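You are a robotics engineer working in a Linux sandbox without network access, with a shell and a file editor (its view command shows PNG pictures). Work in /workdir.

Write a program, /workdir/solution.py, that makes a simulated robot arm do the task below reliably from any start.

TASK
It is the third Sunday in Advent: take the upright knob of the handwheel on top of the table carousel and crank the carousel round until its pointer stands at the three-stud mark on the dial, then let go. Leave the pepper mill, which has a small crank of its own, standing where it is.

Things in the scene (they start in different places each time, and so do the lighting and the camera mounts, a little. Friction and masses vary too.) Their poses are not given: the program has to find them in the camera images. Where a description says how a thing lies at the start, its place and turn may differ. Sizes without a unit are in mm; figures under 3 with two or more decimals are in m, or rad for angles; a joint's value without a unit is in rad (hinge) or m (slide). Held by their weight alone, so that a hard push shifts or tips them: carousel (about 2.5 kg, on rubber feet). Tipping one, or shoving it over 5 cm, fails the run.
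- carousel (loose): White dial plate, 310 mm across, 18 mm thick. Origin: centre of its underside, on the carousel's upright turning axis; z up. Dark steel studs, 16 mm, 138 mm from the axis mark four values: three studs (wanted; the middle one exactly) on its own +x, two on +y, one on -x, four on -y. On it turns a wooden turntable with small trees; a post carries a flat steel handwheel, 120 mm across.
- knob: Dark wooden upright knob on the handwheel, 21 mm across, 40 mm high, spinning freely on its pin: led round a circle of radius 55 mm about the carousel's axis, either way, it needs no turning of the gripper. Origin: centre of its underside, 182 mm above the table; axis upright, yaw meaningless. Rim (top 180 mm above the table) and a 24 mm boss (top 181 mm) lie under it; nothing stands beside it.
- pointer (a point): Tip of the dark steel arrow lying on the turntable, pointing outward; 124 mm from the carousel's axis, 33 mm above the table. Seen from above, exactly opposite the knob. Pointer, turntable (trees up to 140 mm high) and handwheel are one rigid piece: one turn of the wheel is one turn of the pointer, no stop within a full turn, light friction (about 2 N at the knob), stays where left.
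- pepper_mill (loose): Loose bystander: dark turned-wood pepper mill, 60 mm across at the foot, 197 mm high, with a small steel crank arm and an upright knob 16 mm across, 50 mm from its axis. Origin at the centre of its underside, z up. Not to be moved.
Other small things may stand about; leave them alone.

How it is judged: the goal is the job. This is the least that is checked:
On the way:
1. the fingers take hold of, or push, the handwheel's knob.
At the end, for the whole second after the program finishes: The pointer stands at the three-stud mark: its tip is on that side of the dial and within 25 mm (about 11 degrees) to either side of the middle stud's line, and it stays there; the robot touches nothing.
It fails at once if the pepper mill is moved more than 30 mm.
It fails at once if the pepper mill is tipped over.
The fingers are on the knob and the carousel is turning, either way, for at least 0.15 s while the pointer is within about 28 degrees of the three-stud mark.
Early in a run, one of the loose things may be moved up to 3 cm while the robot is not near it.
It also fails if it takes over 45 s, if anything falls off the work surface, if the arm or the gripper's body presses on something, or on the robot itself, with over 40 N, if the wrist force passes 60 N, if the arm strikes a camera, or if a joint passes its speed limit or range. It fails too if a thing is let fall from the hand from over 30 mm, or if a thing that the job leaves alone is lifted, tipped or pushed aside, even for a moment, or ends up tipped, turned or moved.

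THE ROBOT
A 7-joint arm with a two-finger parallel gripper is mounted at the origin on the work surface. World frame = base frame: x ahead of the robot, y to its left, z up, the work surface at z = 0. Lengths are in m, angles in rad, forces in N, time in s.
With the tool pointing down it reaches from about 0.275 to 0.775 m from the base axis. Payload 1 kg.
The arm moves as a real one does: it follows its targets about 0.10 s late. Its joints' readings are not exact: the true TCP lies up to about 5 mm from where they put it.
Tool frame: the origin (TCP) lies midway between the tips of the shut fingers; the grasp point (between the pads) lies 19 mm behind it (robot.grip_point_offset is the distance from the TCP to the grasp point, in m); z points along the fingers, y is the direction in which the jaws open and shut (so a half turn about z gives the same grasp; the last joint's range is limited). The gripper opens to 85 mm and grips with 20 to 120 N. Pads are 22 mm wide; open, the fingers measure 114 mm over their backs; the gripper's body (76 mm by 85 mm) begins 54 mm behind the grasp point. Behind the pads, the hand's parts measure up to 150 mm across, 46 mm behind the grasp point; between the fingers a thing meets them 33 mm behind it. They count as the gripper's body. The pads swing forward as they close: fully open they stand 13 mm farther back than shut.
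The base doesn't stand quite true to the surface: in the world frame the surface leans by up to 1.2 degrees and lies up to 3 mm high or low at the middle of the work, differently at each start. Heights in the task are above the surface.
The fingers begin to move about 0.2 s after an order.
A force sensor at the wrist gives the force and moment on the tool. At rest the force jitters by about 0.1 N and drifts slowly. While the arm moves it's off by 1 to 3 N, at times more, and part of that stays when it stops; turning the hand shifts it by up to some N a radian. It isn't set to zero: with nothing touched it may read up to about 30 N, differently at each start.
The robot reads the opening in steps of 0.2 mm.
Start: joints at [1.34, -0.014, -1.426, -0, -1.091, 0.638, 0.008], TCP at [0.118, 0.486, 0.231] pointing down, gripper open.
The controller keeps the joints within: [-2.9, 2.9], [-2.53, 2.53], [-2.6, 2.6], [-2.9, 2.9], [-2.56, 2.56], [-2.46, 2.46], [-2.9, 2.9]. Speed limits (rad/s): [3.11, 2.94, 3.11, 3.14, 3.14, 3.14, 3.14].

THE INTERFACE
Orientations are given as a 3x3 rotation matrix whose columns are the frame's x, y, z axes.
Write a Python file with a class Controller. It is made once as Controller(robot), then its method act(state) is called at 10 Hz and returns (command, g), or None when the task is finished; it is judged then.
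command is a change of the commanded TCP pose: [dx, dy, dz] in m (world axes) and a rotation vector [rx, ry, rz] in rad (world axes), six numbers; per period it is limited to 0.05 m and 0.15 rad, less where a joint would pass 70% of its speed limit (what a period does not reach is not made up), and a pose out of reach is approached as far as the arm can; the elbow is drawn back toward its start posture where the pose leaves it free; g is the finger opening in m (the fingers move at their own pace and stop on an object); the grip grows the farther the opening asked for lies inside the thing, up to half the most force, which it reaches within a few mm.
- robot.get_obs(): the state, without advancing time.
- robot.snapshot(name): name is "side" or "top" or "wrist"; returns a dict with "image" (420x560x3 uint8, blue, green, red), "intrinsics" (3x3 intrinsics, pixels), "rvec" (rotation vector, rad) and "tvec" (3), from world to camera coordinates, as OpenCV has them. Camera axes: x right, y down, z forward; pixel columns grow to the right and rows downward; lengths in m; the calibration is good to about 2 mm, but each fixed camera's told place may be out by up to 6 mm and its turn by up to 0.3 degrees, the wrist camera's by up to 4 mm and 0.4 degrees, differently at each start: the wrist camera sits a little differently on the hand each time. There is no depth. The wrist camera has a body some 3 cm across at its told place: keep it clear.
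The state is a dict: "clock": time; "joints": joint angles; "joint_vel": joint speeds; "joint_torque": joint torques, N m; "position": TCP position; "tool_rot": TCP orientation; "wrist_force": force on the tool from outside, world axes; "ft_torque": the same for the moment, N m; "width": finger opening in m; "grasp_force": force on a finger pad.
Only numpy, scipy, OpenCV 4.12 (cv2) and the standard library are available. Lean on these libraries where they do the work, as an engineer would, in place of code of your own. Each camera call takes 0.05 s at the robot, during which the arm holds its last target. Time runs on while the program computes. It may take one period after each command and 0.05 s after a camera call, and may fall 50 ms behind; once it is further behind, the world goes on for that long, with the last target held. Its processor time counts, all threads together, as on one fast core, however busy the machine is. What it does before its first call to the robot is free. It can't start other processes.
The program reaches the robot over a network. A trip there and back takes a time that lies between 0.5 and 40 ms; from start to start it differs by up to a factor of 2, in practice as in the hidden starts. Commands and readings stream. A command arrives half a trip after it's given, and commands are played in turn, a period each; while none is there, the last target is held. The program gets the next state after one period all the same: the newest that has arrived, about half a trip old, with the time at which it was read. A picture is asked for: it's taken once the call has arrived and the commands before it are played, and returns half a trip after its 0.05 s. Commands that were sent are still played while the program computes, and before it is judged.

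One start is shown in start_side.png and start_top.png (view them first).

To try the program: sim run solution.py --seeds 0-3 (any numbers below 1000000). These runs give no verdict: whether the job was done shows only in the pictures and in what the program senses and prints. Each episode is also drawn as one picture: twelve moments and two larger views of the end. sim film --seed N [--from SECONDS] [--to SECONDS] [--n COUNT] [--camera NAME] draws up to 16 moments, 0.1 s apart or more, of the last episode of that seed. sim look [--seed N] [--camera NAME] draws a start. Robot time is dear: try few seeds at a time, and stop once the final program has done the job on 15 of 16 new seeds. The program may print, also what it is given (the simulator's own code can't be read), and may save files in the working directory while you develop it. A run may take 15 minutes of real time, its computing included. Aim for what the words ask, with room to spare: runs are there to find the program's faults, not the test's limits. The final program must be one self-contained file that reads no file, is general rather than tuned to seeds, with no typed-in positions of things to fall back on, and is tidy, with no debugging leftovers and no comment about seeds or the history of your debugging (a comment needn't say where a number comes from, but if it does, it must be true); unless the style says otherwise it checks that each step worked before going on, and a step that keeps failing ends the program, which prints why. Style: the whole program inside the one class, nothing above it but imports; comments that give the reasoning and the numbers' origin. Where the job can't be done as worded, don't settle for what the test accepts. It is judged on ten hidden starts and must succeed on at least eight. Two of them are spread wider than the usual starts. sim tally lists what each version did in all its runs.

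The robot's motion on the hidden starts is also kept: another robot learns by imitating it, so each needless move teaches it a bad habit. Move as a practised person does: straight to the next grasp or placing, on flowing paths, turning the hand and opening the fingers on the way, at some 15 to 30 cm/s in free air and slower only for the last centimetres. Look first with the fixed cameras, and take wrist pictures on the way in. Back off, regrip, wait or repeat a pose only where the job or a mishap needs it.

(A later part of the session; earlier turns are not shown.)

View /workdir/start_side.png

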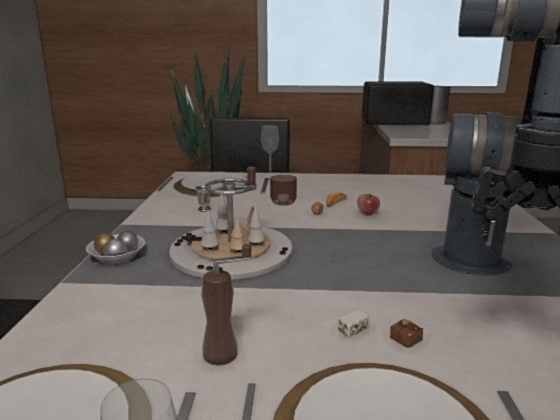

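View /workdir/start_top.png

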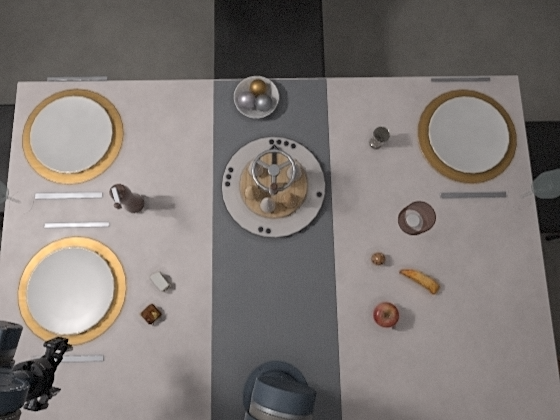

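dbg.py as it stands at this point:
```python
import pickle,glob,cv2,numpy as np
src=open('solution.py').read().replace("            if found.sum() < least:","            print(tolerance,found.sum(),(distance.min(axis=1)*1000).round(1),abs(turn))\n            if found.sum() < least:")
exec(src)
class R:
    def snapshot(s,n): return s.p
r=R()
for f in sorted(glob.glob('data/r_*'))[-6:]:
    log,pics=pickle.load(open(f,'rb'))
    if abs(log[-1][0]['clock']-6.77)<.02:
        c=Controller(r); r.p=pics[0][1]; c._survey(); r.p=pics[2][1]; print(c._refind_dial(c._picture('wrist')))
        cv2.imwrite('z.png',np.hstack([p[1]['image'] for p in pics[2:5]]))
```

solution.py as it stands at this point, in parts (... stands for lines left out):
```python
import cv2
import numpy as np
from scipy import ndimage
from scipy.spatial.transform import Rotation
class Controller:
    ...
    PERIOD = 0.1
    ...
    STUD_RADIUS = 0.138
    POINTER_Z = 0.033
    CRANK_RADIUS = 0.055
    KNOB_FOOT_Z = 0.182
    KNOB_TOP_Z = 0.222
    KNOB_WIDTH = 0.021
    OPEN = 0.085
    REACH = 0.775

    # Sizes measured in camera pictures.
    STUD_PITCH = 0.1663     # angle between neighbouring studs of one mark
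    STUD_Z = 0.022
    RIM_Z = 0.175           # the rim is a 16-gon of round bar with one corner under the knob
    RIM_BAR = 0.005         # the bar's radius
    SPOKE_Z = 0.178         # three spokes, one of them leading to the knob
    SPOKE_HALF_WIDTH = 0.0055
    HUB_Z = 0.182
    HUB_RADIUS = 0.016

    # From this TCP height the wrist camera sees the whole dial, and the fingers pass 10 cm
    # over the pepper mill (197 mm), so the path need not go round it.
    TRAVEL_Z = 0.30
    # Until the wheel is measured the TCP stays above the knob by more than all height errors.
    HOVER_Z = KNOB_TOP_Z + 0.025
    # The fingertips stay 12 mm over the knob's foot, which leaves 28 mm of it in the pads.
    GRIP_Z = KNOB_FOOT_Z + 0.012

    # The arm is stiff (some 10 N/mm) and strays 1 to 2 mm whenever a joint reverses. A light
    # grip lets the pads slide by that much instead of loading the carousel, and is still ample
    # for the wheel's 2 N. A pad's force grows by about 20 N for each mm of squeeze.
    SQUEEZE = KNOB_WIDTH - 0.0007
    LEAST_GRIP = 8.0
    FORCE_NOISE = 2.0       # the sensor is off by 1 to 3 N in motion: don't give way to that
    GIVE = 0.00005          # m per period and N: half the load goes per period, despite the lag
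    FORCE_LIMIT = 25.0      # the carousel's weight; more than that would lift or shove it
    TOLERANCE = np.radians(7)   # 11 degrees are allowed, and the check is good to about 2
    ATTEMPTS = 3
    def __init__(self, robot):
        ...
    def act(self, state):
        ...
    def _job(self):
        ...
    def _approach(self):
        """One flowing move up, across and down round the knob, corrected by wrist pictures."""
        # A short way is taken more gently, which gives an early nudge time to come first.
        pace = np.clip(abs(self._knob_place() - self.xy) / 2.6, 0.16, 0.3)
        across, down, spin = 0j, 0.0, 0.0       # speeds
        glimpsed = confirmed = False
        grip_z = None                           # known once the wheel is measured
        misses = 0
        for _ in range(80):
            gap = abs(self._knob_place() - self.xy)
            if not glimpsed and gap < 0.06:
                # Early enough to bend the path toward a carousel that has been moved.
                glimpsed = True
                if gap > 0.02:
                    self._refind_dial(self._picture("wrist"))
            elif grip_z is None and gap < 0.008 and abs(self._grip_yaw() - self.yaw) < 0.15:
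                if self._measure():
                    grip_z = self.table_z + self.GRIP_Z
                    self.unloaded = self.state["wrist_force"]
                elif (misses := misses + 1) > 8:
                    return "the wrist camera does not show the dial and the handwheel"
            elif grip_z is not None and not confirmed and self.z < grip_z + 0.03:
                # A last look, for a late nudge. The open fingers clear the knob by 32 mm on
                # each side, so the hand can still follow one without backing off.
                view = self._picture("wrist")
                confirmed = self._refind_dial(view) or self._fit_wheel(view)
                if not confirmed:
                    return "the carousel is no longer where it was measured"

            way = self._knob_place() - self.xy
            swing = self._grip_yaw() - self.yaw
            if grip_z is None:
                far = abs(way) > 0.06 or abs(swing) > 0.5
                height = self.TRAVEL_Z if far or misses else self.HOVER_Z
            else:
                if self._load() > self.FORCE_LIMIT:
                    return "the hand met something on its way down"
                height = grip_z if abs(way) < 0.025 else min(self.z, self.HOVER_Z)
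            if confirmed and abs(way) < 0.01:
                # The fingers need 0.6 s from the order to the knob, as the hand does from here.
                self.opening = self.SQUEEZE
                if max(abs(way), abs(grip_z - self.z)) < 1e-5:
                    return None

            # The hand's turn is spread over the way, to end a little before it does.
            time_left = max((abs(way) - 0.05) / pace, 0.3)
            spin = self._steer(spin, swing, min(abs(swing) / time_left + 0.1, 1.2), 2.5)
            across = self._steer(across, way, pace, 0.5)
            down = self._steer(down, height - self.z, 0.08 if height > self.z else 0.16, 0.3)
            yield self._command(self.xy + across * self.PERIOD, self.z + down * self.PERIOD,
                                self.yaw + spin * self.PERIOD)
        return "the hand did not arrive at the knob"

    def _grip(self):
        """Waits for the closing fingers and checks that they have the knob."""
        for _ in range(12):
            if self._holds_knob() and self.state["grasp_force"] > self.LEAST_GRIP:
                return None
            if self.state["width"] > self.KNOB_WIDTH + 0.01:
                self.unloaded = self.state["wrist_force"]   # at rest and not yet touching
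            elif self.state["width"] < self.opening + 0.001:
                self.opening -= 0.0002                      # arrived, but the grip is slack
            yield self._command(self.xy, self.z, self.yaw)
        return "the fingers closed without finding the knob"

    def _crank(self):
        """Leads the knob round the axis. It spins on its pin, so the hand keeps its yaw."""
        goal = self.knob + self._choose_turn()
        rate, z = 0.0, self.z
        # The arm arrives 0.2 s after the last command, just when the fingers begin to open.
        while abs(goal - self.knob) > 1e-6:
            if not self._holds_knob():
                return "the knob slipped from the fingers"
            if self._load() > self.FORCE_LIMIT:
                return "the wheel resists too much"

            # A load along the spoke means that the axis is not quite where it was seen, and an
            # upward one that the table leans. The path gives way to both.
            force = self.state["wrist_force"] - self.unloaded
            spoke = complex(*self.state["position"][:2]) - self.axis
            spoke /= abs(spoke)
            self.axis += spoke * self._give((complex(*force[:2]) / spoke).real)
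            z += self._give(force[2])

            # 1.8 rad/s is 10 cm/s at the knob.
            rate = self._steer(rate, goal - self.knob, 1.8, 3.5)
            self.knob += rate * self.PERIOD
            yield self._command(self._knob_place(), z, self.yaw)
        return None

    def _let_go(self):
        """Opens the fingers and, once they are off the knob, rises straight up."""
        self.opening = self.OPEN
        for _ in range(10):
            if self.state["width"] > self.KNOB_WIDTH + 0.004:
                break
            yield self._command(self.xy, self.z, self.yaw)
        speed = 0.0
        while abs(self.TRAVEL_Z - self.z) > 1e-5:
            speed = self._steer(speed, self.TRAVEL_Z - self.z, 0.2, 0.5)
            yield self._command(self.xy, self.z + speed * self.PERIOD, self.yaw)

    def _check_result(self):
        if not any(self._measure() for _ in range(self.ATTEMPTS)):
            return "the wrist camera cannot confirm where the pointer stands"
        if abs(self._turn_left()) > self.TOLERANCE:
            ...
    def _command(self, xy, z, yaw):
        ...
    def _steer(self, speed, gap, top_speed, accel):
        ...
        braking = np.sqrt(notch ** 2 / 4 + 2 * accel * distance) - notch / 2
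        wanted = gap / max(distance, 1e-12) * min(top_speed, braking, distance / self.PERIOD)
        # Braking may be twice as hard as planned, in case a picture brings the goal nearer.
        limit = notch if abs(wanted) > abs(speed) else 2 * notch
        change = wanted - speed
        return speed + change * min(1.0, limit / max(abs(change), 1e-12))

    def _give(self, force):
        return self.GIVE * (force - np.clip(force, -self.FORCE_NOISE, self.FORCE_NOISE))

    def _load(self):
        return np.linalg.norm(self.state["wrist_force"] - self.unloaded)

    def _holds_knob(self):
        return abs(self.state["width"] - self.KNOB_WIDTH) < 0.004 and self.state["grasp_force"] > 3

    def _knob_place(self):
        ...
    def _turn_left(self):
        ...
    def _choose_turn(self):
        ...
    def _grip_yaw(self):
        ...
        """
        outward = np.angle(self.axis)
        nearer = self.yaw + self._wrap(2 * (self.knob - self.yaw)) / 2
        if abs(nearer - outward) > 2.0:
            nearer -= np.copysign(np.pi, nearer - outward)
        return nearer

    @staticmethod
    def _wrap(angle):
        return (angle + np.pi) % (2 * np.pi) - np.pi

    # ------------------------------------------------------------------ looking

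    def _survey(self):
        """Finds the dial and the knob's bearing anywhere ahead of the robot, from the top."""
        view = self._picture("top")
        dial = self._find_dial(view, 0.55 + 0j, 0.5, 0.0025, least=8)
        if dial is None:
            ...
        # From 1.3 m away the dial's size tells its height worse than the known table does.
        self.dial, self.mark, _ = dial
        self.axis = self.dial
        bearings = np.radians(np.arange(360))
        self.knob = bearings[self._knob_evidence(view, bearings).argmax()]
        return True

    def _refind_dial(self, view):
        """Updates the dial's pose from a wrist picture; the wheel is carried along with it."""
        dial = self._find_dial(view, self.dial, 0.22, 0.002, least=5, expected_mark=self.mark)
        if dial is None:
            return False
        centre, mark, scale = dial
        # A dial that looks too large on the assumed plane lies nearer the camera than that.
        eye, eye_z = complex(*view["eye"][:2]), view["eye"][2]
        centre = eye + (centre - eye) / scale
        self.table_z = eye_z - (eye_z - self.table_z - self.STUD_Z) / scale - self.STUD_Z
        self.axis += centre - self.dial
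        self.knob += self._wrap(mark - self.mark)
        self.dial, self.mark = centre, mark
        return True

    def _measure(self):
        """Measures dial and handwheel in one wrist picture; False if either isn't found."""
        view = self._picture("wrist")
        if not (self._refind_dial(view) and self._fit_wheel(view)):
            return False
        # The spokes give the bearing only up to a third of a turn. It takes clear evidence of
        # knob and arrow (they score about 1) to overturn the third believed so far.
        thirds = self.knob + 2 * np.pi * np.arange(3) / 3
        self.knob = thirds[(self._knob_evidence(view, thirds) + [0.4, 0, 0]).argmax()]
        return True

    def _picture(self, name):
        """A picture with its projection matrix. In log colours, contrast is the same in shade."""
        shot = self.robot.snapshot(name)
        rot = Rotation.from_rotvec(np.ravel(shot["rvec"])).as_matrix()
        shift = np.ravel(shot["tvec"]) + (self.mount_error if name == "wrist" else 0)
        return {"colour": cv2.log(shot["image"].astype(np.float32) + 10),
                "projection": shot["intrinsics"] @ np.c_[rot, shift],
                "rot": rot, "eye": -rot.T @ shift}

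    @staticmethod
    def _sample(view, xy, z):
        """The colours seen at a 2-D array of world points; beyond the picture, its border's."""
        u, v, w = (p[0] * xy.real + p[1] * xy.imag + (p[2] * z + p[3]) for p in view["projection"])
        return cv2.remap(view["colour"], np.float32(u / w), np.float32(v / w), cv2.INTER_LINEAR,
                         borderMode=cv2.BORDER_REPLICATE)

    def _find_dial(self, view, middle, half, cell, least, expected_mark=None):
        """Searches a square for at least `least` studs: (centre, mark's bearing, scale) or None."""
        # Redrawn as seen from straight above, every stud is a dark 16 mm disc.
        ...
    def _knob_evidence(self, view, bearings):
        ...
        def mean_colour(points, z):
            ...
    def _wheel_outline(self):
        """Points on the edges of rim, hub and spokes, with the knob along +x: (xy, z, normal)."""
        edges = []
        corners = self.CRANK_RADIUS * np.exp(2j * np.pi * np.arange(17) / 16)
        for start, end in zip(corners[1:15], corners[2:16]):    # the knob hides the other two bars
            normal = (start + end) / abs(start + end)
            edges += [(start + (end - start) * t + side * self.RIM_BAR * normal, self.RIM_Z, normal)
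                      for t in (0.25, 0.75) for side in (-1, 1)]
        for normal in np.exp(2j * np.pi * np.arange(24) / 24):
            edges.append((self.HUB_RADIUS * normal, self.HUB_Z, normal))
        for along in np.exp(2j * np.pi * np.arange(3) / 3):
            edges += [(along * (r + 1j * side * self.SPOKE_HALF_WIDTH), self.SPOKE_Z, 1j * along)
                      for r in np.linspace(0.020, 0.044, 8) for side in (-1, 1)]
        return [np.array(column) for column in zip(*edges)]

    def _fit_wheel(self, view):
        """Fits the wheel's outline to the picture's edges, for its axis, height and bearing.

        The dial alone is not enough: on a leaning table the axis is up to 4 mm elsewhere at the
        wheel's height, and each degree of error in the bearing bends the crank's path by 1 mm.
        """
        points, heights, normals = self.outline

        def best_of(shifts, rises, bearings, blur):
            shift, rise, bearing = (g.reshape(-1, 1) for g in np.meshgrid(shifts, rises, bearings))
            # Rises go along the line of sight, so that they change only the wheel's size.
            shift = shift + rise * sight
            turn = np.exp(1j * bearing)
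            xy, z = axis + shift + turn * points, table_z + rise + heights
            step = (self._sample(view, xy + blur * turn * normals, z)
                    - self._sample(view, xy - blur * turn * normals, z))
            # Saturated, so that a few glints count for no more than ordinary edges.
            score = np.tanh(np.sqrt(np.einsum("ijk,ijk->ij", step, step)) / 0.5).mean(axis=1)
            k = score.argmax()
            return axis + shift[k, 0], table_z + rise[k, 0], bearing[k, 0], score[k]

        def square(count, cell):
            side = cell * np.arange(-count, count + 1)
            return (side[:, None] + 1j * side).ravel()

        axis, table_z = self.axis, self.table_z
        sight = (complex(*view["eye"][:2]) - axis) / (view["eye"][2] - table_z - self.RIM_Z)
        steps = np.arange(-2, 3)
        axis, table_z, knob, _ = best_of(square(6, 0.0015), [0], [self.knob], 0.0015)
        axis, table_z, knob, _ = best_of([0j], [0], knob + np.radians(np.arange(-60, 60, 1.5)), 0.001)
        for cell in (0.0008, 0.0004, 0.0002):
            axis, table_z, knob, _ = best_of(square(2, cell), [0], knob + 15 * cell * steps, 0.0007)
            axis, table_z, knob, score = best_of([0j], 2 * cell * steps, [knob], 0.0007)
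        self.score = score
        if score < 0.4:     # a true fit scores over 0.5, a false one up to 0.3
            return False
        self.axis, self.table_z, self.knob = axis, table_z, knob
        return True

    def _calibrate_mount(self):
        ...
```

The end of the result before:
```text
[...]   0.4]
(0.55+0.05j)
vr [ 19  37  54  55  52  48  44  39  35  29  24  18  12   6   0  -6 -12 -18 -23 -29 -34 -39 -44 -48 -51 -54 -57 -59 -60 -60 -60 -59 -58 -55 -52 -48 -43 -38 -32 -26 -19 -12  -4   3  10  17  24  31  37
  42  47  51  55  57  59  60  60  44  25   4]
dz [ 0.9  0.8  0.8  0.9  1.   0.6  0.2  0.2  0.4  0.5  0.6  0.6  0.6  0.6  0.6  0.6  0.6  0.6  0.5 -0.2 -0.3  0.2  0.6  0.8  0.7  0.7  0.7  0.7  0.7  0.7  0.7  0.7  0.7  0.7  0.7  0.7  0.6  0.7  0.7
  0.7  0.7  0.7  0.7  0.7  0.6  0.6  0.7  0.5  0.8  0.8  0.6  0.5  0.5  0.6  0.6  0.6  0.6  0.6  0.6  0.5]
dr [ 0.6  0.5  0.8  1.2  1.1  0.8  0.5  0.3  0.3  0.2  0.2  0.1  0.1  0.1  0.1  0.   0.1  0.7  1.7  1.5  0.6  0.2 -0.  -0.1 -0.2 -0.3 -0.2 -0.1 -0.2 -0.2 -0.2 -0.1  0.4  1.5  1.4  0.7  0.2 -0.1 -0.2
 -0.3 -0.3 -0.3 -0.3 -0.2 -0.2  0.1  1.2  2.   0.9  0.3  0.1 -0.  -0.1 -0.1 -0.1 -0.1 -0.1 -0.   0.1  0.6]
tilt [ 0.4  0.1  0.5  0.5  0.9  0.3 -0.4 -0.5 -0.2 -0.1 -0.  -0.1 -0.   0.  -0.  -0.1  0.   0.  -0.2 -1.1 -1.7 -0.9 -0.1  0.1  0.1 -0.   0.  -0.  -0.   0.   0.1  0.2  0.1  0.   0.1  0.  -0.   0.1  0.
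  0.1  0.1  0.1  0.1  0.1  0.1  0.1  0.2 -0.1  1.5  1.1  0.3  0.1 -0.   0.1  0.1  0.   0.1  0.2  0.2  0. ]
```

```bash
cd /workdir; cat > reg2.py <<'E'
import pickle,glob,sys,numpy as np,cv2
np.set_printoptions(precision=0,suppress=True,linewidth=200,formatter={'float':lambda x:'%4.0f'%x})
for f in sorted(glob.glob('data/r_*'))[int(sys.argv[1]):]:
    log,pics=pickle.load(open(f,'rb')); R=[]
    for i in range(3,len(log)):
        st,o,ph,ax,kn,xy,z=log[i]
        if ph=='grip' and st['width']>.026: F0=st['wrist_force']
        if ph=='crank' or (ph=='go' and st['grasp_force']>3):
            p=st['position']; u=p[:2]/np.linalg.norm(p[:2]); F=st['wrist_force']-F0; s=complex(*p[:2])-ax; fr=complex(*F[:2])/s*abs(s)
            R.append([(p-log[i-1][0]['position'])[:2]@u*1e4,F[2],(log[i-1][6]-p[2])*1e4,(p[2]-.19)*1e4,fr.real,fr.imag])
    R=np.array(R); print(np.round(ax,3),log[-1][0]['clock'])
    for n,r in zip(('vr','Fz','cz','z ','Fr','Ft'),R.T): print(' ',n,r)
E
python3 reg2.py 3
```

```text
(0.666-0.119j) 7.1583
  vr [   2    0   -4  -33  -61  -81  -94  -98  -91  -87  -81  -59  -36  -19   -7   -1]
  Fz [   2   -3   -2   -2   -2   -3   -4   -4   -6   -6   -3   -0    2    2    2    3]
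  cz [  -7   -8   -9  -10  -10   -9   -8   -8   -9  -10  -12  -13  -12  -12  -12  -12]
  z  [  72   73   72   71   70   68   66   64   62   60   59   59   58   58   58   58]
  Fr [  -2   -3   -6   -3   -1   -1   -1   -6   -6   -3    0    3    6    5    5    5]
  Ft [   0    0    3    3    3    4    4    3    3    4    2    2    2    1    1    1]
(0.657-0.088j) 7.7583
  vr [   2    0   -0   16   38   40   29   11   -4  -20  -36  -51  -62  -73  -82  -88  -94  -89  -76  -49  -28  -12  -10]
  Fz [  -1   -1   -8   -8   -8   -6   -3   -1    1    5    7    5    3    0   -1   -2   -4   -2   -3   -4   -3   -1   -0]
  cz [  -8   -8   -9  -11  -12  -14  -14  -13  -12  -11   -9   -6   -4   -4   -5   -5   -7   -7   -8   -8   -9   -9   -9]
  z  [  83   83   84   84   83   82   81   80   79   77   78   78   78   79   80   80   82   81   82   83   83   83   83]
  Fr [  -4   -4   -2   -1   -2   -3   -3   -3  -12  -10   -9   -8   -7   -7   -4    0    1    1   -8   -7   -4   -1    3]
  Ft [   0    0   -1   -2   -3   -2   -2   -3   -2   -3   -2   -2   -3   -2   -2   -3   -2   -2   -1   -1   -2   -1   -2]
(0.564+0.057j) 7.2583
  vr [   0    0    7   20   41   49   49   36   21    5   -9  -27  -41  -55  -67  -79 -100  -95  -76  -55  -37  -18   -2]
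  Fz [   3    6   16   14   11    9   10    9    7    9   14   12   10    6    5    3   -1    0    0   -1   -3   -8   -7]
  cz [  -4   -3   -2    3    6    8    8    9    9    9   11   14   16   18   18   17   17   17   17   17   16   15   16]
  z  [  56   55   54   55   56   58   59   61   63   64   64   65   66   67   68   68   68   68   67   67   67   67   67]
  Fr [  -0   -2   -9   -8   -6   -3   -2   -1   -0   -2   -9   -6   -2   -0    0    5    7    5    4    4   -2   -6   -5]
  Ft [  -0   -2   -2   -4   -3   -2   -3   -2   -3   -3   -3   -3   -3   -2   -2   -1   -2   -3   -1   -1   -1   -1   -1]
(0.503+0.177j) 9.1667
  vr [   4    1   -0    1    0    3   19   35   43   36   21    4    1]
  Fz [   6    6   -2    3    3   15   10    9    9    8    8    7    7]
  cz [  -5   -5   -3  -11  -11   -9   -6   -5   -4   -3   -2   -2   -3]
  z  [  76   76   74   47   48   46   48   49   50   50   51   51   52]
  Fr [   2    2   -1    0    1    5    6    7    7    7    7    5    6]
  Ft [   1    1    6    0    1    3    3    3    1    2    1    2    2]
(0.506-0.11j) 6.7667
  vr [   4   -2   -9  -40  -64  -81  -92  -84  -64  -42  -24  -12   -5   -1    0]
  Fz [  -4   -5   -7   -7   -8   -8   -7   -7   -8   -6   -3   -3   -2   -3   -3]
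  cz [  -0   -1   -1   -1   -2   -4   -5   -6   -7   -8   -8   -8   -8   -8   -8]
  z  [ 145  146  146  146  147  148  149  149  150  150  150  150  151  150  150]
  Fr [  -1   -1   -1   -3   -4    2    4    5    4    4    4    4    5    5    5]
  Ft [   0   -2   -2   -3   -3   -3   -3   -2   -2   -2   -2   -1   -1   -1   -1]
(0.558+0.087j) 7.2583
  vr [   8   -0    0   -9  -56  -78  -88  -80  -65  -46  -26   -6   11   33   47   51   44   32   18    3    0]
  Fz [   9   10   24   18   14   13   13   14   13   13   15   16   11   12   11   14   16   14   13   12   12]
  cz [ -21  -20  -18  -12   -8   -7   -5   -4   -2   -1   -2   -0    0   -2   -3   -4   -4   -2   -1   -1   -1]
  z  [  90   90   88   88   88   87   87   87   87   88   89   90   92   94   96   97   99   99  100  100  100]
  Fr [   1    1    2   -1   -3    1    4    5    6    6    5    5   -3    1    1    4    5    5    4    3    3]
  Ft [   0   -0   -1    3    3    3    2    2    2    3    3    4    2    2    2    2    2    2    1    1    1]
(0.611-0.13j) 7.8583
  vr [   3   -0    4   21   33   39   35   21    5  -11  -31  -44  -58  -70  -85  -93  -95  -99  -94  -76  -62  -43  -31  -14   -3]
  Fz [   4    4   13   11    8    6    5    5    4    8    7    6    5    3    1    1    2    1   -1   -2    1   -1   -3   -4   -5]
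  cz [ -10   -9   -7   -2    2    5    7    8    9   11   12   14   15   16   14   13   11   11    9    9    8    7    7    6    6]
  z  [  52   52   51   51   51   52   52   52   52   52   53   54   55   56   58   59   61   62   63   64   64   65   65   66   66]
  Fr [  -3   -4   -5   -4   -2   -0    1   -1    1   -5   -4   -4   -1   -1    2    2    2    1  -11   -9   -5   -3   -3   -1    0]
  Ft [  -0   -0   -3   -2   -2   -2   -3   -3   -3   -2   -4   -2   -2   -2   -3   -2   -2   -2   -3   -3   -1   -1   -2   -1   -2]
(0.482+0.092j) 6.9583
  vr [   2    0   -3  -26  -55  -65  -67  -55  -36  -14    1    9   32   30   27   14    3    0]
  Fz [   3    3   14   12    8    4    5   -2   -8  -13  -14  -10   -9   -4   -1   -1   -1   -1]
  cz [  -3   -3   -0    6   10   12   13   14   13    9    4   -1   -6   -8   -8   -8   -9   -8]
  z  [  39   39   37   38   39   40   40   41   42   42   43   42   42   41   41   40   41   41]
  Fr [   1    3   10   10    7    5    3    3   -0   -4   -4   -3   -0    4    7    6    5    6]
  Ft [   1    0   -2   -3   -3   -4   -4   -3   -3   -2   -3   -2   -1   -2   -1   -1   -1   -2]
(0.679+0.079j) 7.3583
  vr [   2    0    3  -17  -61  -82  -88  -96  -85  -71  -55  -36  -16    1   21   34   36   28   17    4    0]
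  Fz [   2    5   12   12   10    8    7    6    7    6    7    7    6    6   -6  -11   -9   -8   -8   -9   -9]
  cz [  -9   -9   -6   -1    3    6    7    8    9   10   11   13   14   15   16   13    8    5    2    2    2]
  z  [  25   25   23   23   24   25   27   28   29   31   32   32   33   34   36   37   37   37   37   36   36]
  Fr [  -0    0   -1    4    8    0    0    2    3    4    4    4    5    1   -3   -4   -2   -1    0    0    0]
  Ft [   0    1    0   -3   -4   -2   -3   -3   -2   -2   -3   -3   -3   -2   -2   -2   -1   -1   -1   -1   -2]
(0.541+0.025j) 10.2167
  vr [   1   -0   -3   -9   -9   -2    0    0   -1   -0    4   19   37   56   70   80   80   68   51   31   10   -1]
  Fz [   8    9   12   23   18   17    3    3    2    2   15   18   12    8    5    6    5    7    6    5    0   -6]
  cz [ -13  -10   -6    1    1    1   -9   -8   -8   -8   -5    2   10   14   16   17   19   20   21   23   23   21]
  z  [  10   10    9    7    8    7    8    8    8    8    5    5    5    6    6    7    7    8    8    9    9   11]
  Fr [   3    4   11   12    8    7    1    1    3    5    2    3    0   -1   -3   -4   -3   -3   -2   -2   -1   -2]
  Ft [  -1    2    2    2    2    1    1    2    2    2    3    3    3    3    3    3    2    2    2    2    1   -0]
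(0.52+0.071j) 6.7583
  vr [   5   -0   -1  -17  -32  -34  -25   -6   12   33   46   43   33   20    6    1]
  Fz [   5    5   16   14    9    7    6    6    2   -3   -9   -5   -9   -8  -11  -12]
  cz [  -5   -3    0    7   12   15   16   18   19   18   17   14   12    9    9    8]
  z  [  67   67   65   66   67   68   69   69   70   72   73   73   73   73   74   74]
  Fr [   2    2    3    5    4    5    5    5   -4   -4   -5   -5   -4   -4   -5   -5]
  Ft [   0   -0    2    2    2    2    2    2    3    1    1    2    1    1    1    2]
(0.524-0.101j) 7.4583
  vr [   7    0   -0  -21  -67  -81  -89  -80  -65  -47  -28   -8   11   21   45   71   87   71   56   40   20    3]
  Fz [   3    4   15   12    9    6    3    1    3    2    1   -6   -7  -13  -13  -11   -7   -3   -3   -3   -3   -3]
  cz [  -5   -5   -2    5   10   14   17   18   19   19   19   18   15   11    4   -2   -7  -11  -11  -12  -13  -13]
  z  [  54   55   53   53   53   52   51   51   51   51   51   52   53   55   56   58   59   59   60   60   61   61]
  Fr [   1    1    3    7    8    9    7    3    3    4    3    3   -8   -2    1    5    5    8    7    7    8    7]
  Ft [   0    0   -1   -3   -3   -3   -2   -3   -3   -2   -2   -2   -1   -2   -3   -3   -3   -1   -2   -2   -2   -2]
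(0.442+0.241j) 12.4167
  vr [   5   -0   -0  -21  -57  -70  -71  -56  -37  -16    3   24   45   66   87   89   85   52   43   25    5   -0    4    1   19   33   51   62   50   26    8   -0]
  Fz [   5    5   10    9    6    3    2    1    0   -0   -5   -5  -13  -14  -14  -15  -12   -6   -5   -4   -4   -5    4   16   19   14   10    9    8    6    6    6]
  cz [  -3   -1    1    5    9   12   14   16   17   19   19   19   17   11    4   -2   -6  -11  -13  -15  -15  -15  -12   -9   -2    6   11   15   17   20   20   20]
  z  [  21   20   20   20   19   18   16   15   13   12   11   10   10   11   12   12   10   10   10   10   10   10   -2   -4   -5   -4   -3   -3   -2   -2   -1   -1]
  Fr [   4    4    3    3    5    7    5    6    5    6    1   -0    1    3    3    3    0    4    5    6    5    5    3    1    2   -1   -1   -3   -5   -6   -6   -6]
  Ft [  -1   -1    2    3    3    3    3    3    2    2    2    3    2    4    1    2    1    4    4    4    4    4    1    2    3    2    3    1    1    1    2    2]
(0.649+0.164j) 11.25
  vr [  -1   -1    0    5   56   75   81   76   61   45   27   10    0   -2  -34  -58  -72  -80  -77  -63  -44  -25   -5    0]
  Fz [   3    4   -3   -0   -2   -2   -1   -1   -2   -2   -2   -3    3    4    5    5    3    1    1    0   -0   -0    0    1]
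  cz [ -11  -11  -12  -13  -14  -15  -16  -18  -20  -22  -24  -25  -26  -27  -26  -25  -24  -23  -24  -23  -23  -22  -22  -22]
  z  [  84   84   86   86   87   88   89   92   94   95   97   98   99  100  101  101  101  101  101  101  100  100  100  100]
  Fr [   5    7    8   11    9   10   10    6    7    6    5    3    5    4    3    2   -0   -1   -1   -4   -5   -6   -6   -6]
  Ft [  -3   -4   -5  -11  -10  -10  -10  -11  -10  -11  -12  -11  -14  -13  -14  -16  -13  -13  -10  -11   -9   -9  -10  -10]
```

```bash
cd /workdir; python3 - <<'E'
s=open('solution.py').read()
def rep(a,b):
    global s
    assert s.count(a)==1,a
    s=s.replace(a,b)
def block(a,b,new):
    global s
    s=s[:s.index(a)]+new+s[s.index(b):]
block("    # The arm is stiff","    TOLERANCE",'''    # The arm is stiff (5 to 10 N/mm) and strays 1 to 2 mm whenever a joint reverses. A light
    # grip lets the pads slide instead of loading the carousel, and is still ample for the
    # wheel's 2 N. A pad's force grows by about 20 N for each mm of squeeze.
    SQUEEZE = KNOB_WIDTH - 0.0005
    LEAST_GRIP = 6.0

    # Loads that the crank's path doesn't give way to. Sideways, that is the sensor's error in
    # motion. Downward, the hand should always bear on the knob a little: the carousel weighs
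    # only 25 N, and once the hand takes half of that it slides along instead of turning.
    SIDEWAYS_BAND = (-2.0, 2.0)
    BEARING_BAND = (4.0, 16.0)
    DRIVE_LIMIT = 8.5       # turning takes 2 to 5 N; dragging the whole carousel takes 10 or more
    FORCE_LIMIT = 32.0      # about half of what the wrist may bear

''')
block("    def _grip(self)","    def _let_go",'''    def _grip(self):
        """Waits for the closing fingers and checks that they have the knob."""
        for _ in range(12):
            if self._holds_knob() and self.state["grasp_force"] > self.LEAST_GRIP:
                break
            if self.state["width"] > self.KNOB_WIDTH + 0.004:
                self.unloaded = self.state["wrist_force"]   # at rest and not yet touching
            elif self.state["width"] < self.opening + 0.001:
                self.opening -= 0.0002                      # arrived, but the grip is slack
            yield self._command(self.xy, self.z, self.yaw)
        else:
            return "the fingers closed without finding the knob"

        # After a nudge the jaws may still have caught the knob, by turning the wheel. Cranking
        # about the old axis would then drag the carousel away. The hand hides many studs now.
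        dial = self._find_dial_nearby(self._picture("wrist"), least=4)
        if dial is not None and abs(dial[0] - self.dial) > 0.007:
            return "the carousel moved while the fingers closed"
        return None

    def _crank(self):
        """Leads the knob round the axis. It spins on its pin, so the hand keeps its yaw."""
        goal = self.knob + self._choose_turn()
        rate = drive = 0.0
        lowest = self.z - 0.005     # keeps the fingertips clear of the rim
        # The arm arrives 0.2 s after the last command, just when the fingers begin to open.
        while abs(goal - self.knob) > 1e-6:
            force = self.state["wrist_force"] - self.unloaded
            spoke = complex(*self.state["position"][:2]) - self.axis
            spoke /= abs(spoke)
            level = complex(*force[:2]) / spoke     # real: along the spoke, imaginary: across it
            drive += 0.5 * (abs(level.imag) - drive)
            if not self._holds_knob():
                return "the knob slipped from the fingers"
            if drive > self.DRIVE_LIMIT or self._load() > self.FORCE_LIMIT:
                return "the wheel resists too much"

            # Giving way takes off about half of the excess load per period; the arm's lag
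            # allows no more. It is stiffer sideways than up and down.
            self.axis += spoke * 0.00005 * self._excess(level.real, self.SIDEWAYS_BAND)
            z = max(self.z + 0.0001 * self._excess(force[2], self.BEARING_BAND), lowest)

            rate = self._steer(rate, goal - self.knob, 1.6, 3.0)    # 9 cm/s at the knob
            self.knob += rate * self.PERIOD
            yield self._command(self._knob_place(), z, self.yaw)
        return None

''')
block("    def _give(","    def _load(",'''    @staticmethod
    def _excess(force, band):
        return force - np.clip(force, *band)

''')
rep('self.state["grasp_force"] > 3','self.state["grasp_force"] > 2')
rep("/ 2.6, 0.16, 0.3)","/ 3.1, 0.17, 0.3)")
block("    def _refind_dial","    def _measure",'''    def _find_dial_nearby(self, view, least):
        """The dial near its last known pose: (centre, table height, mark's bearing) or None."""
        dial = self._find_dial(view, self.dial, 0.22, 0.002, least, expected_mark=self.mark)
        if dial is None:
            return None
        centre, mark, scale = dial
        # A dial that looks too large on the assumed plane lies nearer the camera than that.
        eye, eye_z = complex(*view["eye"][:2]), view["eye"][2]
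        stud_z = eye_z - (eye_z - self.table_z - self.STUD_Z) / scale
        return eye + (centre - eye) / scale, stud_z - self.STUD_Z, mark

    def _refind_dial(self, view):
        """Updates the dial's pose from a wrist picture; the wheel is carried along with it."""
        dial = self._find_dial_nearby(view, least=5)
        if dial is None:
            return False
        centre, self.table_z, mark = dial
        self.axis += centre - self.dial
        self.knob += self._wrap(mark - self.mark)
        self.dial, self.mark = centre, mark
        return True

''')
rep("if score < 0.4:     # a true fit scores over 0.5, a false one up to 0.3","if score < 0.35:    # a true fit scores 0.4 to 0.7, a false one up to 0.3")
open('solution.py','w').write(s)
w=open('wrap.txt').read()
w+='''    def _find_dial_nearby(s,v,least):
        d=super()._find_dial_nearby(v,least)
        if least==4: print('t%.2f gripped: shift'%s.state['clock'],d and round(abs(d[0]-s.dial)*1e3,1))
        return d
'''
open('wrap.txt','w').write(w)
E
cat solution.py wrap.txt > dev.py; sim run dev.py --seeds 11-15 | grep -v -E "drawn|thirds|top"; python3 reg2.py -5
```

```text
seed 11: ran (8.97 s)
  peaks (forces smoothed over 0.04 s; joint_speed as a share of its limit): {'wrist_N': 19.91, 'joint_speed': 0.17}
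  printed:
    t3.10 z0.303  dial True (544.4,20.4) z -3.3 mark -80.6 knob 200.3 sc 0.74
    t3.36 z0.299  dial True (544.4,21.3) z -4.8 mark -80.6 knob 200.3 sc 0.74
    t3.36 z0.299 wheel True (542.7,24.9) z -4.4 mark -80.6 knob 198.6 sc 0.41
    t4.01 z0.224  dial True (541.3,25.2) z -6.3 mark -80.6 knob 198.6 sc 0.41
    t4.76 gripped: shift 1.0
    t7.61 z0.299  dial True (540.7,25.2) z -2.1 mark -80.7 knob 99.3 sc 0.41
    t7.61 z0.299 wheel True (541.8,25.5) z 0.3 mark -80.7 knob 100.1 sc 0.63
    Done: the pointer is -0.9 degrees from the three-stud mark.
    crank: turn -97 rad -5.6..10.3 tan 0.5..3.9 z 4.7..17.9 gave 0.9 0.3 grip 9 w 20.7
seed 12: ran (8.97 s)
  peaks (forces smoothed over 0.04 s; joint_speed as a share of its limit): {'wrist_N': 15.46, 'joint_speed': 0.15}
  printed:
    t2.60 z0.303  dial True (428.0,222.3) z -2.7 mark -55.0 knob 269.2 sc 0.72
    t2.96 z0.295  dial True (427.0,221.4) z -6.9 mark -54.7 knob 269.5 sc 0.72
    t2.96 z0.295 wheel True (426.1,224.9) z -5.7 mark -54.7 knob 270.2 sc 0.58
    t3.51 z0.223  dial True (428.0,225.9) z -3.1 mark -55.2 knob 269.7 sc 0.58
    t4.26 gripped: shift 0.5
    t7.61 z0.301  dial True (423.7,224.1) z -6.1 mark -54.7 knob 125.3 sc 0.58
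    t7.61 z0.301 wheel True (427.0,223.6) z -3.7 mark -54.7 knob 125.6 sc 0.55
    Done: the pointer is -0.3 degrees from the three-stud mark.
    crank: turn -143 rad -0.3..8.7 tan -0.9..3.2 z 1.5..13.8 gave 2.7 -0.6 grip 10 w 20.7
seed 13: ran (8.76 s)
  peaks (forces smoothed over 0.04 s; joint_speed as a share of its limit): {'wrist_N': 18.44, 'joint_speed': 0.14}
  printed:
    t3.10 z0.303  dial True (519.7,72.9) z 1.2 mark -40.6 knob 225.4 sc 0.62
    t3.55 z0.297  dial True (518.7,72.4) z -0.8 mark -40.6 knob 225.5 sc 0.62
    t3.55 z0.297 wheel True (519.6,72.1) z 2.0 mark -40.6 knob 224.5 sc 0.58
    t4.01 z0.238  dial True (519.5,72.1) z -0.7 mark -40.6 knob 224.4 sc 0.58
    t4.76 gripped: shift 0.4
    t7.41 z0.301  dial True (518.8,70.9) z -2.0 mark -40.5 knob 139.5 sc 0.58
    t7.41 z0.301 wheel True (520.8,71.4) z -1.2 mark -40.5 knob 142.2 sc 0.51
    Done: the pointer is -2.7 degrees from the three-stud mark.
    crank: turn -83 rad -2.3..6.0 tan 0.3..2.9 z 4.2..17.5 gave 0.9 0.7 grip 9 w 20.7
seed 14: ran (9.46 s)
  peaks (forces smoothed over 0.04 s; joint_speed as a share of its limit): {'wrist_N': 19.44, 'joint_speed': 0.2}
  printed:
    t3.10 z0.303  dial True (522.2,-99.7) z 0.1 mark 62.3 knob 91.2 sc 0.55
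    t3.55 z0.294  dial True (522.4,-100.1) z 0.9 mark 62.3 knob 91.2 sc 0.55
    t3.55 z0.294 wheel True (521.1,-98.2) z 2.5 mark 62.3 knob 90.7 sc 0.51
    t4.01 z0.240  dial True (521.5,-98.4) z 0.3 mark 62.4 knob 90.9 sc 0.51
    t4.76 gripped: shift 0.1
    t8.11 z0.300  dial True (519.1,-97.0) z 0.1 mark 62.3 knob 242.3 sc 0.51
    t8.11 z0.300 wheel True (521.0,-98.5) z 2.5 mark 62.3 knob 240.8 sc 0.58
    Done: the pointer is +1.5 degrees from the three-stud mark.
    crank: turn 150 rad -2.2..9.2 tan -4.2..1.0 z 2.2..18.8 gave 2.4 0.6 grip 9 w 20.7
seed 15: ran (9.87 s)
  peaks (forces smoothed over 0.04 s; joint_speed as a share of its limit): {'wrist_N': 21.28, 'joint_speed': 0.22}
  printed:
    t3.10 z0.302  dial True (650.1,165.1) z 0.7 mark -77.9 knob 293.3 sc 0.57
    t3.56 z0.293  dial True (648.9,165.5) z -2.5 mark -77.9 knob 293.4 sc 0.57
    t3.56 z0.293 wheel True (648.4,165.3) z 0.7 mark -77.9 knob 295.1 sc 0.48
    t4.01 z0.235  dial True (666.6,182.1) z -4.2 mark -77.9 knob 295.1 sc 0.48
    t4.96 gripped: shift 0.3
    t8.51 z0.303  dial True (671.0,184.0) z 0.4 mark -76.3 knob 103.7 sc 0.48
    t8.51 z0.303 wheel True (671.2,183.5) z 2.8 mark -76.3 knob 100.7 sc 0.60
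    Done: the pointer is +3.0 degrees from the three-stud mark.
    crank: turn 165 rad -4.9..4.1 tan -4.2..-0.9 z -17.8..18.5 gave 0.5 -3.9 grip 10 w 20.7
5 run
(0.521+0.071j) 7.4083
  vr [   4    0   -1  -13  -28  -31  -27  -14    1   17   32   38   37   30   20    7    1]
  Fz [   4    4   17   16   17   17   16   17   17   12   15   17   17   16   17   16   16]
  cz [  -4   -5   -3   -3   -3   -2   -2   -2   -1   -1   -1   -1   -1   -0   -0   -0   -0]
  z  [  65   65   63   63   64   64   65   65   66   67   67   67   67   67   67   67   67]
  Fr [   2    2    2    6    5    5    6    5    2   -2    1    2    3    3    4    4    4]
  Ft [   0    0    2    3    3    3    3    2    2    3    2    2    1    1    1    1    1]
(0.427+0.224j) 7.6083
  vr [   6    0   -2  -20  -48  -60  -64  -57  -43  -27  -11    4   20   35   48   59   74   80   72   56   39   19    1   -0]
  Fz [   4    4   14   13   13   12   11   10    9    8    8    2    7    3    2    5    5    4    6    5    4    2    1   -0]
  cz [  -3   -4   -2   -2   -1   -0    1    3    4    6    7    7    7    8    7    5    5    5    5    5    4    4    3    3]
  z  [ -13  -13  -15  -15  -16  -17  -18  -20  -22  -23  -24  -24  -26  -27  -27  -28  -28  -28  -27  -27  -26  -26  -26  -26]
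  Fr [   4    5    7    8    8    8    7    6    8    6    7    2   -0    3    4    9    9    8    7    7    5    3    3    3]
  Ft [  -1   -1    2    3    3    3    3    3    2    2    2    2    2    3    3    2    2    3    2    2    2    1    1   -0]
(0.521-0.099j) 8.1083
  vr [   0   -0    1   -6  -50  -69  -78  -77  -65  -52  -38  -22   -7    7   24   39   51   61   65   59   46   32   16    2]
  Fz [   2    3   17   14   15   14   14   14   13   14   14   13   16   14   13   13   16   17   19   18   15   15   15   15]
  cz [  -5   -7   -4   -3   -2   -2   -1    0    1    1    1    1    1    1   -0   -1   -2   -3   -3   -1   -1   -1   -1   -2]
  z  [  70   70   67   67   65   65   64   63   63   62   62   62   62   62   63   64   65   66   67   69   69   70   70   71]
  Fr [   0    0    3    7    9    9    9    9    5    7    6    7    7   -1   -2    2    2    4    6    6    7    7    6    6]
  Ft [   1    1    1   -4   -2   -2   -2   -3   -2   -3   -2   -3   -2   -3   -3   -3   -3   -3   -2   -3   -2   -2   -2   -2]
(0.542+0.026j) 7.6083
  vr [   4    0   -2   -6   -6   -4    7   24   39   50   61   69   73   67   52   37   20    3    0]
  Fz [   5    5    8   17   18   14   10    9    8    8   10   10   11   13   13   13   13   13   13]
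  cz [  -6   -6   -6   -2    3    4    5    4    4    5    5    5    4    4    3    3    2    3    2]
  z  [   2    2    2   -2   -5   -5   -5   -5   -5   -5   -5   -5   -5   -4   -4   -3   -3   -4   -3]
  Fr [   1    2    9   10    8    4   -3   -6   -3   -3   -4   -1   -1    1    2    2    3    3    3]
  Ft [   1    2    3    1    2    3    3    2    3    4    3    1    2    2    2    2    2    2    1]
(0.671+0.184j) 8.5083
  vr [  -1   -0    0   31   65   73   76   70   58   46   34   21    7   -3  -19  -31  -42  -53  -62  -70  -68  -56  -41  -26   -9   -0]
  Fz [   2   -1  -18  -15   -2    1    4    8    9    7    9   10   11   17   18   19   18   17   15   15   14   13   12   12   13   14]
  cz [  10    8   -3  -28  -40  -43  -43  -45  -47  -48  -49  -50  -52  -51  -51  -49  -48  -46  -45  -45  -44  -44  -44  -44  -43  -43]
  z  [  37   37   43   46   39   40   40   41   43   44   45   47   48   48   49   48   50   50   51   51   50   50   50   50   49   49]
  Fr [   0    0   -1    2    2    2    4    4    3    3    2    2    2   -5   -4   -4   -3   -3   -3   -1   -1   -1   -0   -0    0    0]
  Ft [  -1   -1   -1   -2   -4   -3   -3   -4   -3   -3   -2   -3   -2   -3   -4   -3   -2   -3   -2   -2   -1   -2   -2   -1   -1   -1]
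```

```bash
cd /workdir; cat > dbg.py <<'E'
import pickle,glob,cv2,numpy as np
np.set_printoptions(precision=2,suppress=True,linewidth=200)
class R:
    def snapshot(s,n): return s.p
r=R()
logs=[pickle.load(open(f,'rb')) for f in sorted(glob.glob('data/r_*'))[3:]]
for k in ('0.5','0.3','0.2'):
  src=open('solution.py').read().replace("step)) / 0.5)","step)) / %s)"%k).replace("score < 0.35","score < 0")
  exec(src); T=[];F=[];ims=[];DK=[]
  for log,pics in logs:
    c=Controller(r); r.p=pics[0][1]; c._survey(); r.p=pics[1][1]; c.state=pics[1][2]; c._calibrate_mount()
    rel=c.knob-c.mark
    r.p=pics[3][1]; v=c._picture('wrist')
    if not c._refind_dial(v): continue
    st=(c.axis,c.table_z,c.knob); c._fit_wheel(v); T.append(c.score); DK.append([np.degrees(c._wrap(c.knob-c.mark-rel)),(c.table_z-st[1])*1e3])
    im=r.p['image'].copy(); p,h,n=c.outline; xy=c.axis+np.exp(1j*c.knob)*p; q=v['projection']@np.array([xy.real,xy.imag,h+c.table_z,h*0+1])
    im=cv2.resize(im,None,fx=2,fy=2)
    for x,y in (q[:2]/q[2]).T: cv2.circle(im,(int(2*x+1),int(2*y+1)),1,(0,255,0),-1)
    x0,y0=((q[:2]/q[2]).mean(1)*2).astype(int); ims.append((c.score,cv2.getRectSubPix(im,(520,520),(int(x0),int(y0)))))
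    for d in (.025,-.025,.025j,-.025j):
        c.axis,c.table_z,c.knob=st; c.axis+=d; c._fit_wheel(v); F.append(c.score)
  print(k,np.sort(T)[:5],np.sort(F)[-5:],np.mean(DK,0),np.std(DK,0))
  if k=='0.5': ims.sort(key=lambda a:a[0]); cv2.imwrite('z.png',np.hstack([a[1] for a in ims[:6:2]]))
E
python3 dbg.py
```

View /workdir/z.png

```text
0.5 [0.41 0.43 0.45 0.48 0.5 ] [0.35 0.35 0.37 0.38 0.39] [0.38 2.29] [1.45 1.39]
0.3 [0.57 0.6  0.63 0.64 0.65] [0.47 0.47 0.48 0.49 0.49] [0.31 2.42] [1.39 1.24]
0.2 [0.7  0.73 0.74 0.76 0.76] [0.55 0.56 0.57 0.57 0.59] [0.12 2.4 ] [1.51 1.31]
```

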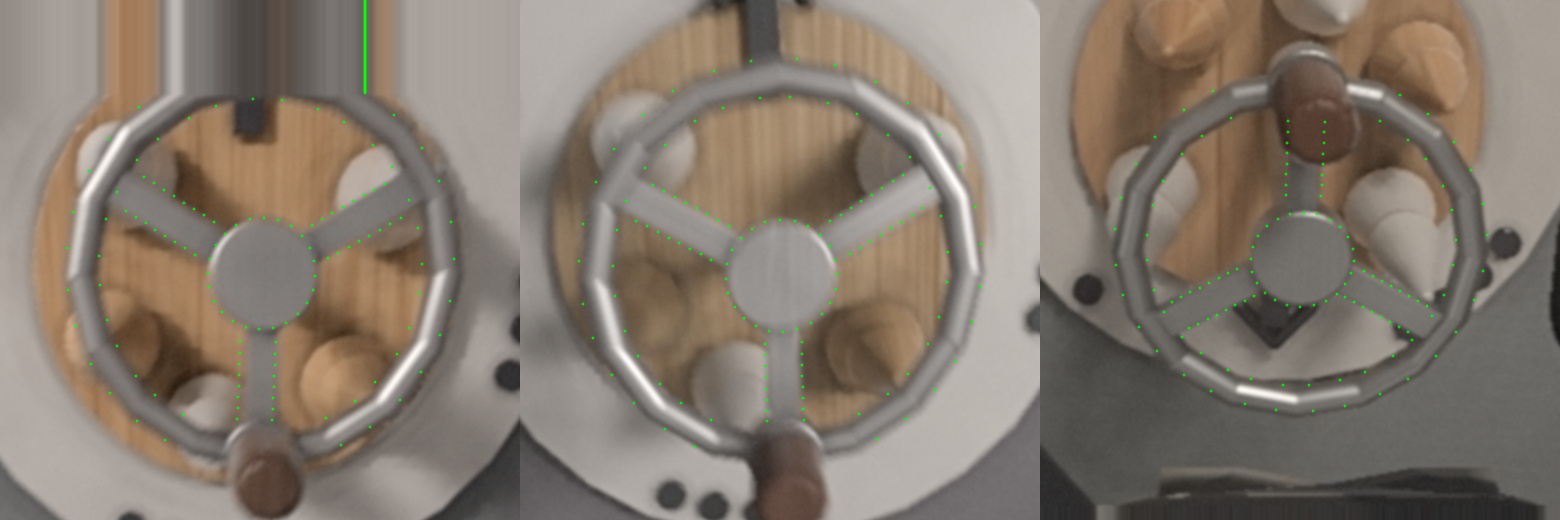

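```bash
cd /workdir; cat > dbg.py <<'E'
import pickle,glob,cv2,numpy as np
np.set_printoptions(precision=3,suppress=True,linewidth=200)
class R:
    def snapshot(s,n): return s.p
r=R()
logs=[pickle.load(open(f,'rb')) for f in sorted(glob.glob('data/r_*'))[3:]]
exec(open('solution.py').read().replace("step)) / 0.5)","step)) / 0.25)").replace("score < 0.35","score < 0"))
S=[]
for log,pics in logs:
    c=Controller(r); r.p=pics[0][1]; c._survey(); r.p=pics[1][1]; c.state=pics[1][2]; c._calibrate_mount()
    r.p=pics[3][1]; v=c._picture('wrist')
    if c._refind_dial(v): S.append((v,c.axis,c.table_z,c.knob))
def ev(false=False,**kw):
    for k,x in kw.items(): setattr(Controller,k,x)
    c=Controller(r); T=[];Z=[];F=[]
    for v,*st in S:
        c.axis,c.table_z,c.knob=st; c._fit_wheel(v); T.append(c.score); Z.append(c.table_z-st[1])
        for d in (.025,-.025,.025j,-.025j) if false else ():
            c.axis,c.table_z,c.knob=st; c.axis+=d; c._fit_wheel(v); F.append(c.score)
    print(kw,'%.3f %.3f dz %.1f %.1f'%(np.mean(T),min(T),np.mean(Z)*1e3,np.std(Z)*1e3),np.sort(F)[-3:]); return np.mean(T)
for k,vals in (('RIM_BAR',(.004,.0043,.0045,.0047,.005)),('SPOKE_HALF_WIDTH',(.0047,.005,.0053,.0055)),('HUB_RADIUS',(.015,.0155,.016)),('HUB_Z',(.178,.182,.186,.19)),('SPOKE_Z',(.174,.176,.178,.18))):
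    setattr(Controller,k,vals[np.argmax([ev(**{k:x}) for x in vals])])
ev(True)
E
python3 dbg.py
```

```text
{'RIM_BAR': 0.004} 0.765 0.662 dz -0.7 1.6 []
{'RIM_BAR': 0.0043} 0.763 0.667 dz -0.4 1.5 []
{'RIM_BAR': 0.0045} 0.760 0.659 dz -0.1 1.4 []
{'RIM_BAR': 0.0047} 0.756 0.650 dz 0.7 1.5 []
{'RIM_BAR': 0.005} 0.758 0.626 dz 2.5 1.4 []
{'SPOKE_HALF_WIDTH': 0.0047} 0.767 0.655 dz -0.4 1.6 []
{'SPOKE_HALF_WIDTH': 0.005} 0.776 0.663 dz -0.5 1.8 []
{'SPOKE_HALF_WIDTH': 0.0053} 0.770 0.657 dz -0.9 1.5 []
{'SPOKE_HALF_WIDTH': 0.0055} 0.765 0.662 dz -0.7 1.6 []
{'HUB_RADIUS': 0.015} 0.766 0.648 dz -0.5 1.7 []
{'HUB_RADIUS': 0.0155} 0.777 0.666 dz -0.3 1.7 []
{'HUB_RADIUS': 0.016} 0.776 0.663 dz -0.5 1.8 []
{'HUB_Z': 0.178} 0.776 0.666 dz 0.4 2.2 []
{'HUB_Z': 0.182} 0.777 0.666 dz -0.3 1.7 []
{'HUB_Z': 0.186} 0.760 0.622 dz -0.1 1.6 []
{'HUB_Z': 0.19} 0.739 0.580 dz -0.6 1.5 []
{'SPOKE_Z': 0.174} 0.765 0.649 dz -0.4 1.8 []
{'SPOKE_Z': 0.176} 0.772 0.663 dz -0.3 1.6 []
{'SPOKE_Z': 0.178} 0.777 0.666 dz -0.3 1.7 []
{'SPOKE_Z': 0.18} 0.780 0.665 dz -0.0 1.5 []
{} 0.780 0.665 dz -0.0 1.5 [0.503 0.517 0.527]
```

```bash
cd /workdir; cat > exp.txt <<'E'

B=Controller
class Controller(B):
    def _job(s):
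        position, rot = s.state["position"], s.state["tool_rot"]
        s.xy, s.z = complex(*position[:2]), position[2]; s.yaw = np.arctan2(rot[1, 0], rot[0, 0])
        u=np.exp(0.75j)
        for r,z in ((0.73,.3),(0.755,.3),(0.775,.3),(0.80,.3),(0.74,.3)):
            v=0j; d=0; g=r*u
            while abs(g-s.xy)>1e-5 or abs(s.z-z)>1e-5:
                v=s._steer(v,g-s.xy,.3,.5); d=s._steer(d,z-s.z,.1,.3)
                yield s._command(s.xy+v*.1,s.z+d*.1,s.yaw)
            for _ in range(3): yield s._command(s.xy,s.z,s.yaw)
            p=s.state['position']; print(r,z,'->',np.hypot(*p[:2]).round(4),p[2].round(4),s.state['tool_rot'][:,2].round(3),s.state['joints'].round(2))
E
cat solution.py exp.txt > probe3.py; sim run probe3.py --seeds 12
```

```text
seed 12: ran (6.4 s)
  peaks (forces smoothed over 0.04 s; joint_speed as a share of its limit): {'wrist_N': 1.44, 'joint_speed': 0.6}
  printed:
    0.73 0.3 -> 0.7313 0.3013 [ 0.002  0.002 -1.   ] [ 0.75  0.76 -0.45  0.   -0.65  1.27 -0.58]
    0.755 0.3 -> 0.7558 0.2997 [-0. -0. -1.] [ 0.75  0.87 -0.33 -0.   -0.53  1.42 -0.58]
    0.775 0.3 -> 0.7754 0.2989 [-0.001 -0.001 -1.   ] [ 0.75  0.99 -0.19  0.   -0.37  1.58 -0.58]
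    0.8 0.3 -> 0.7935 0.2972 [ 0.003  0.003 -1.   ] [ 0.76  1.18 -0.    0.   -0.    1.95 -0.58]
    0.74 0.3 -> 0.7329 0.3003 [ 0.005  0.005 -1.   ] [ 0.76  0.67 -0.65  0.   -0.34  1.47 -0.58]
seed 12 drawn, picture: /workdir/pics/film_60_12.png
1 run
```

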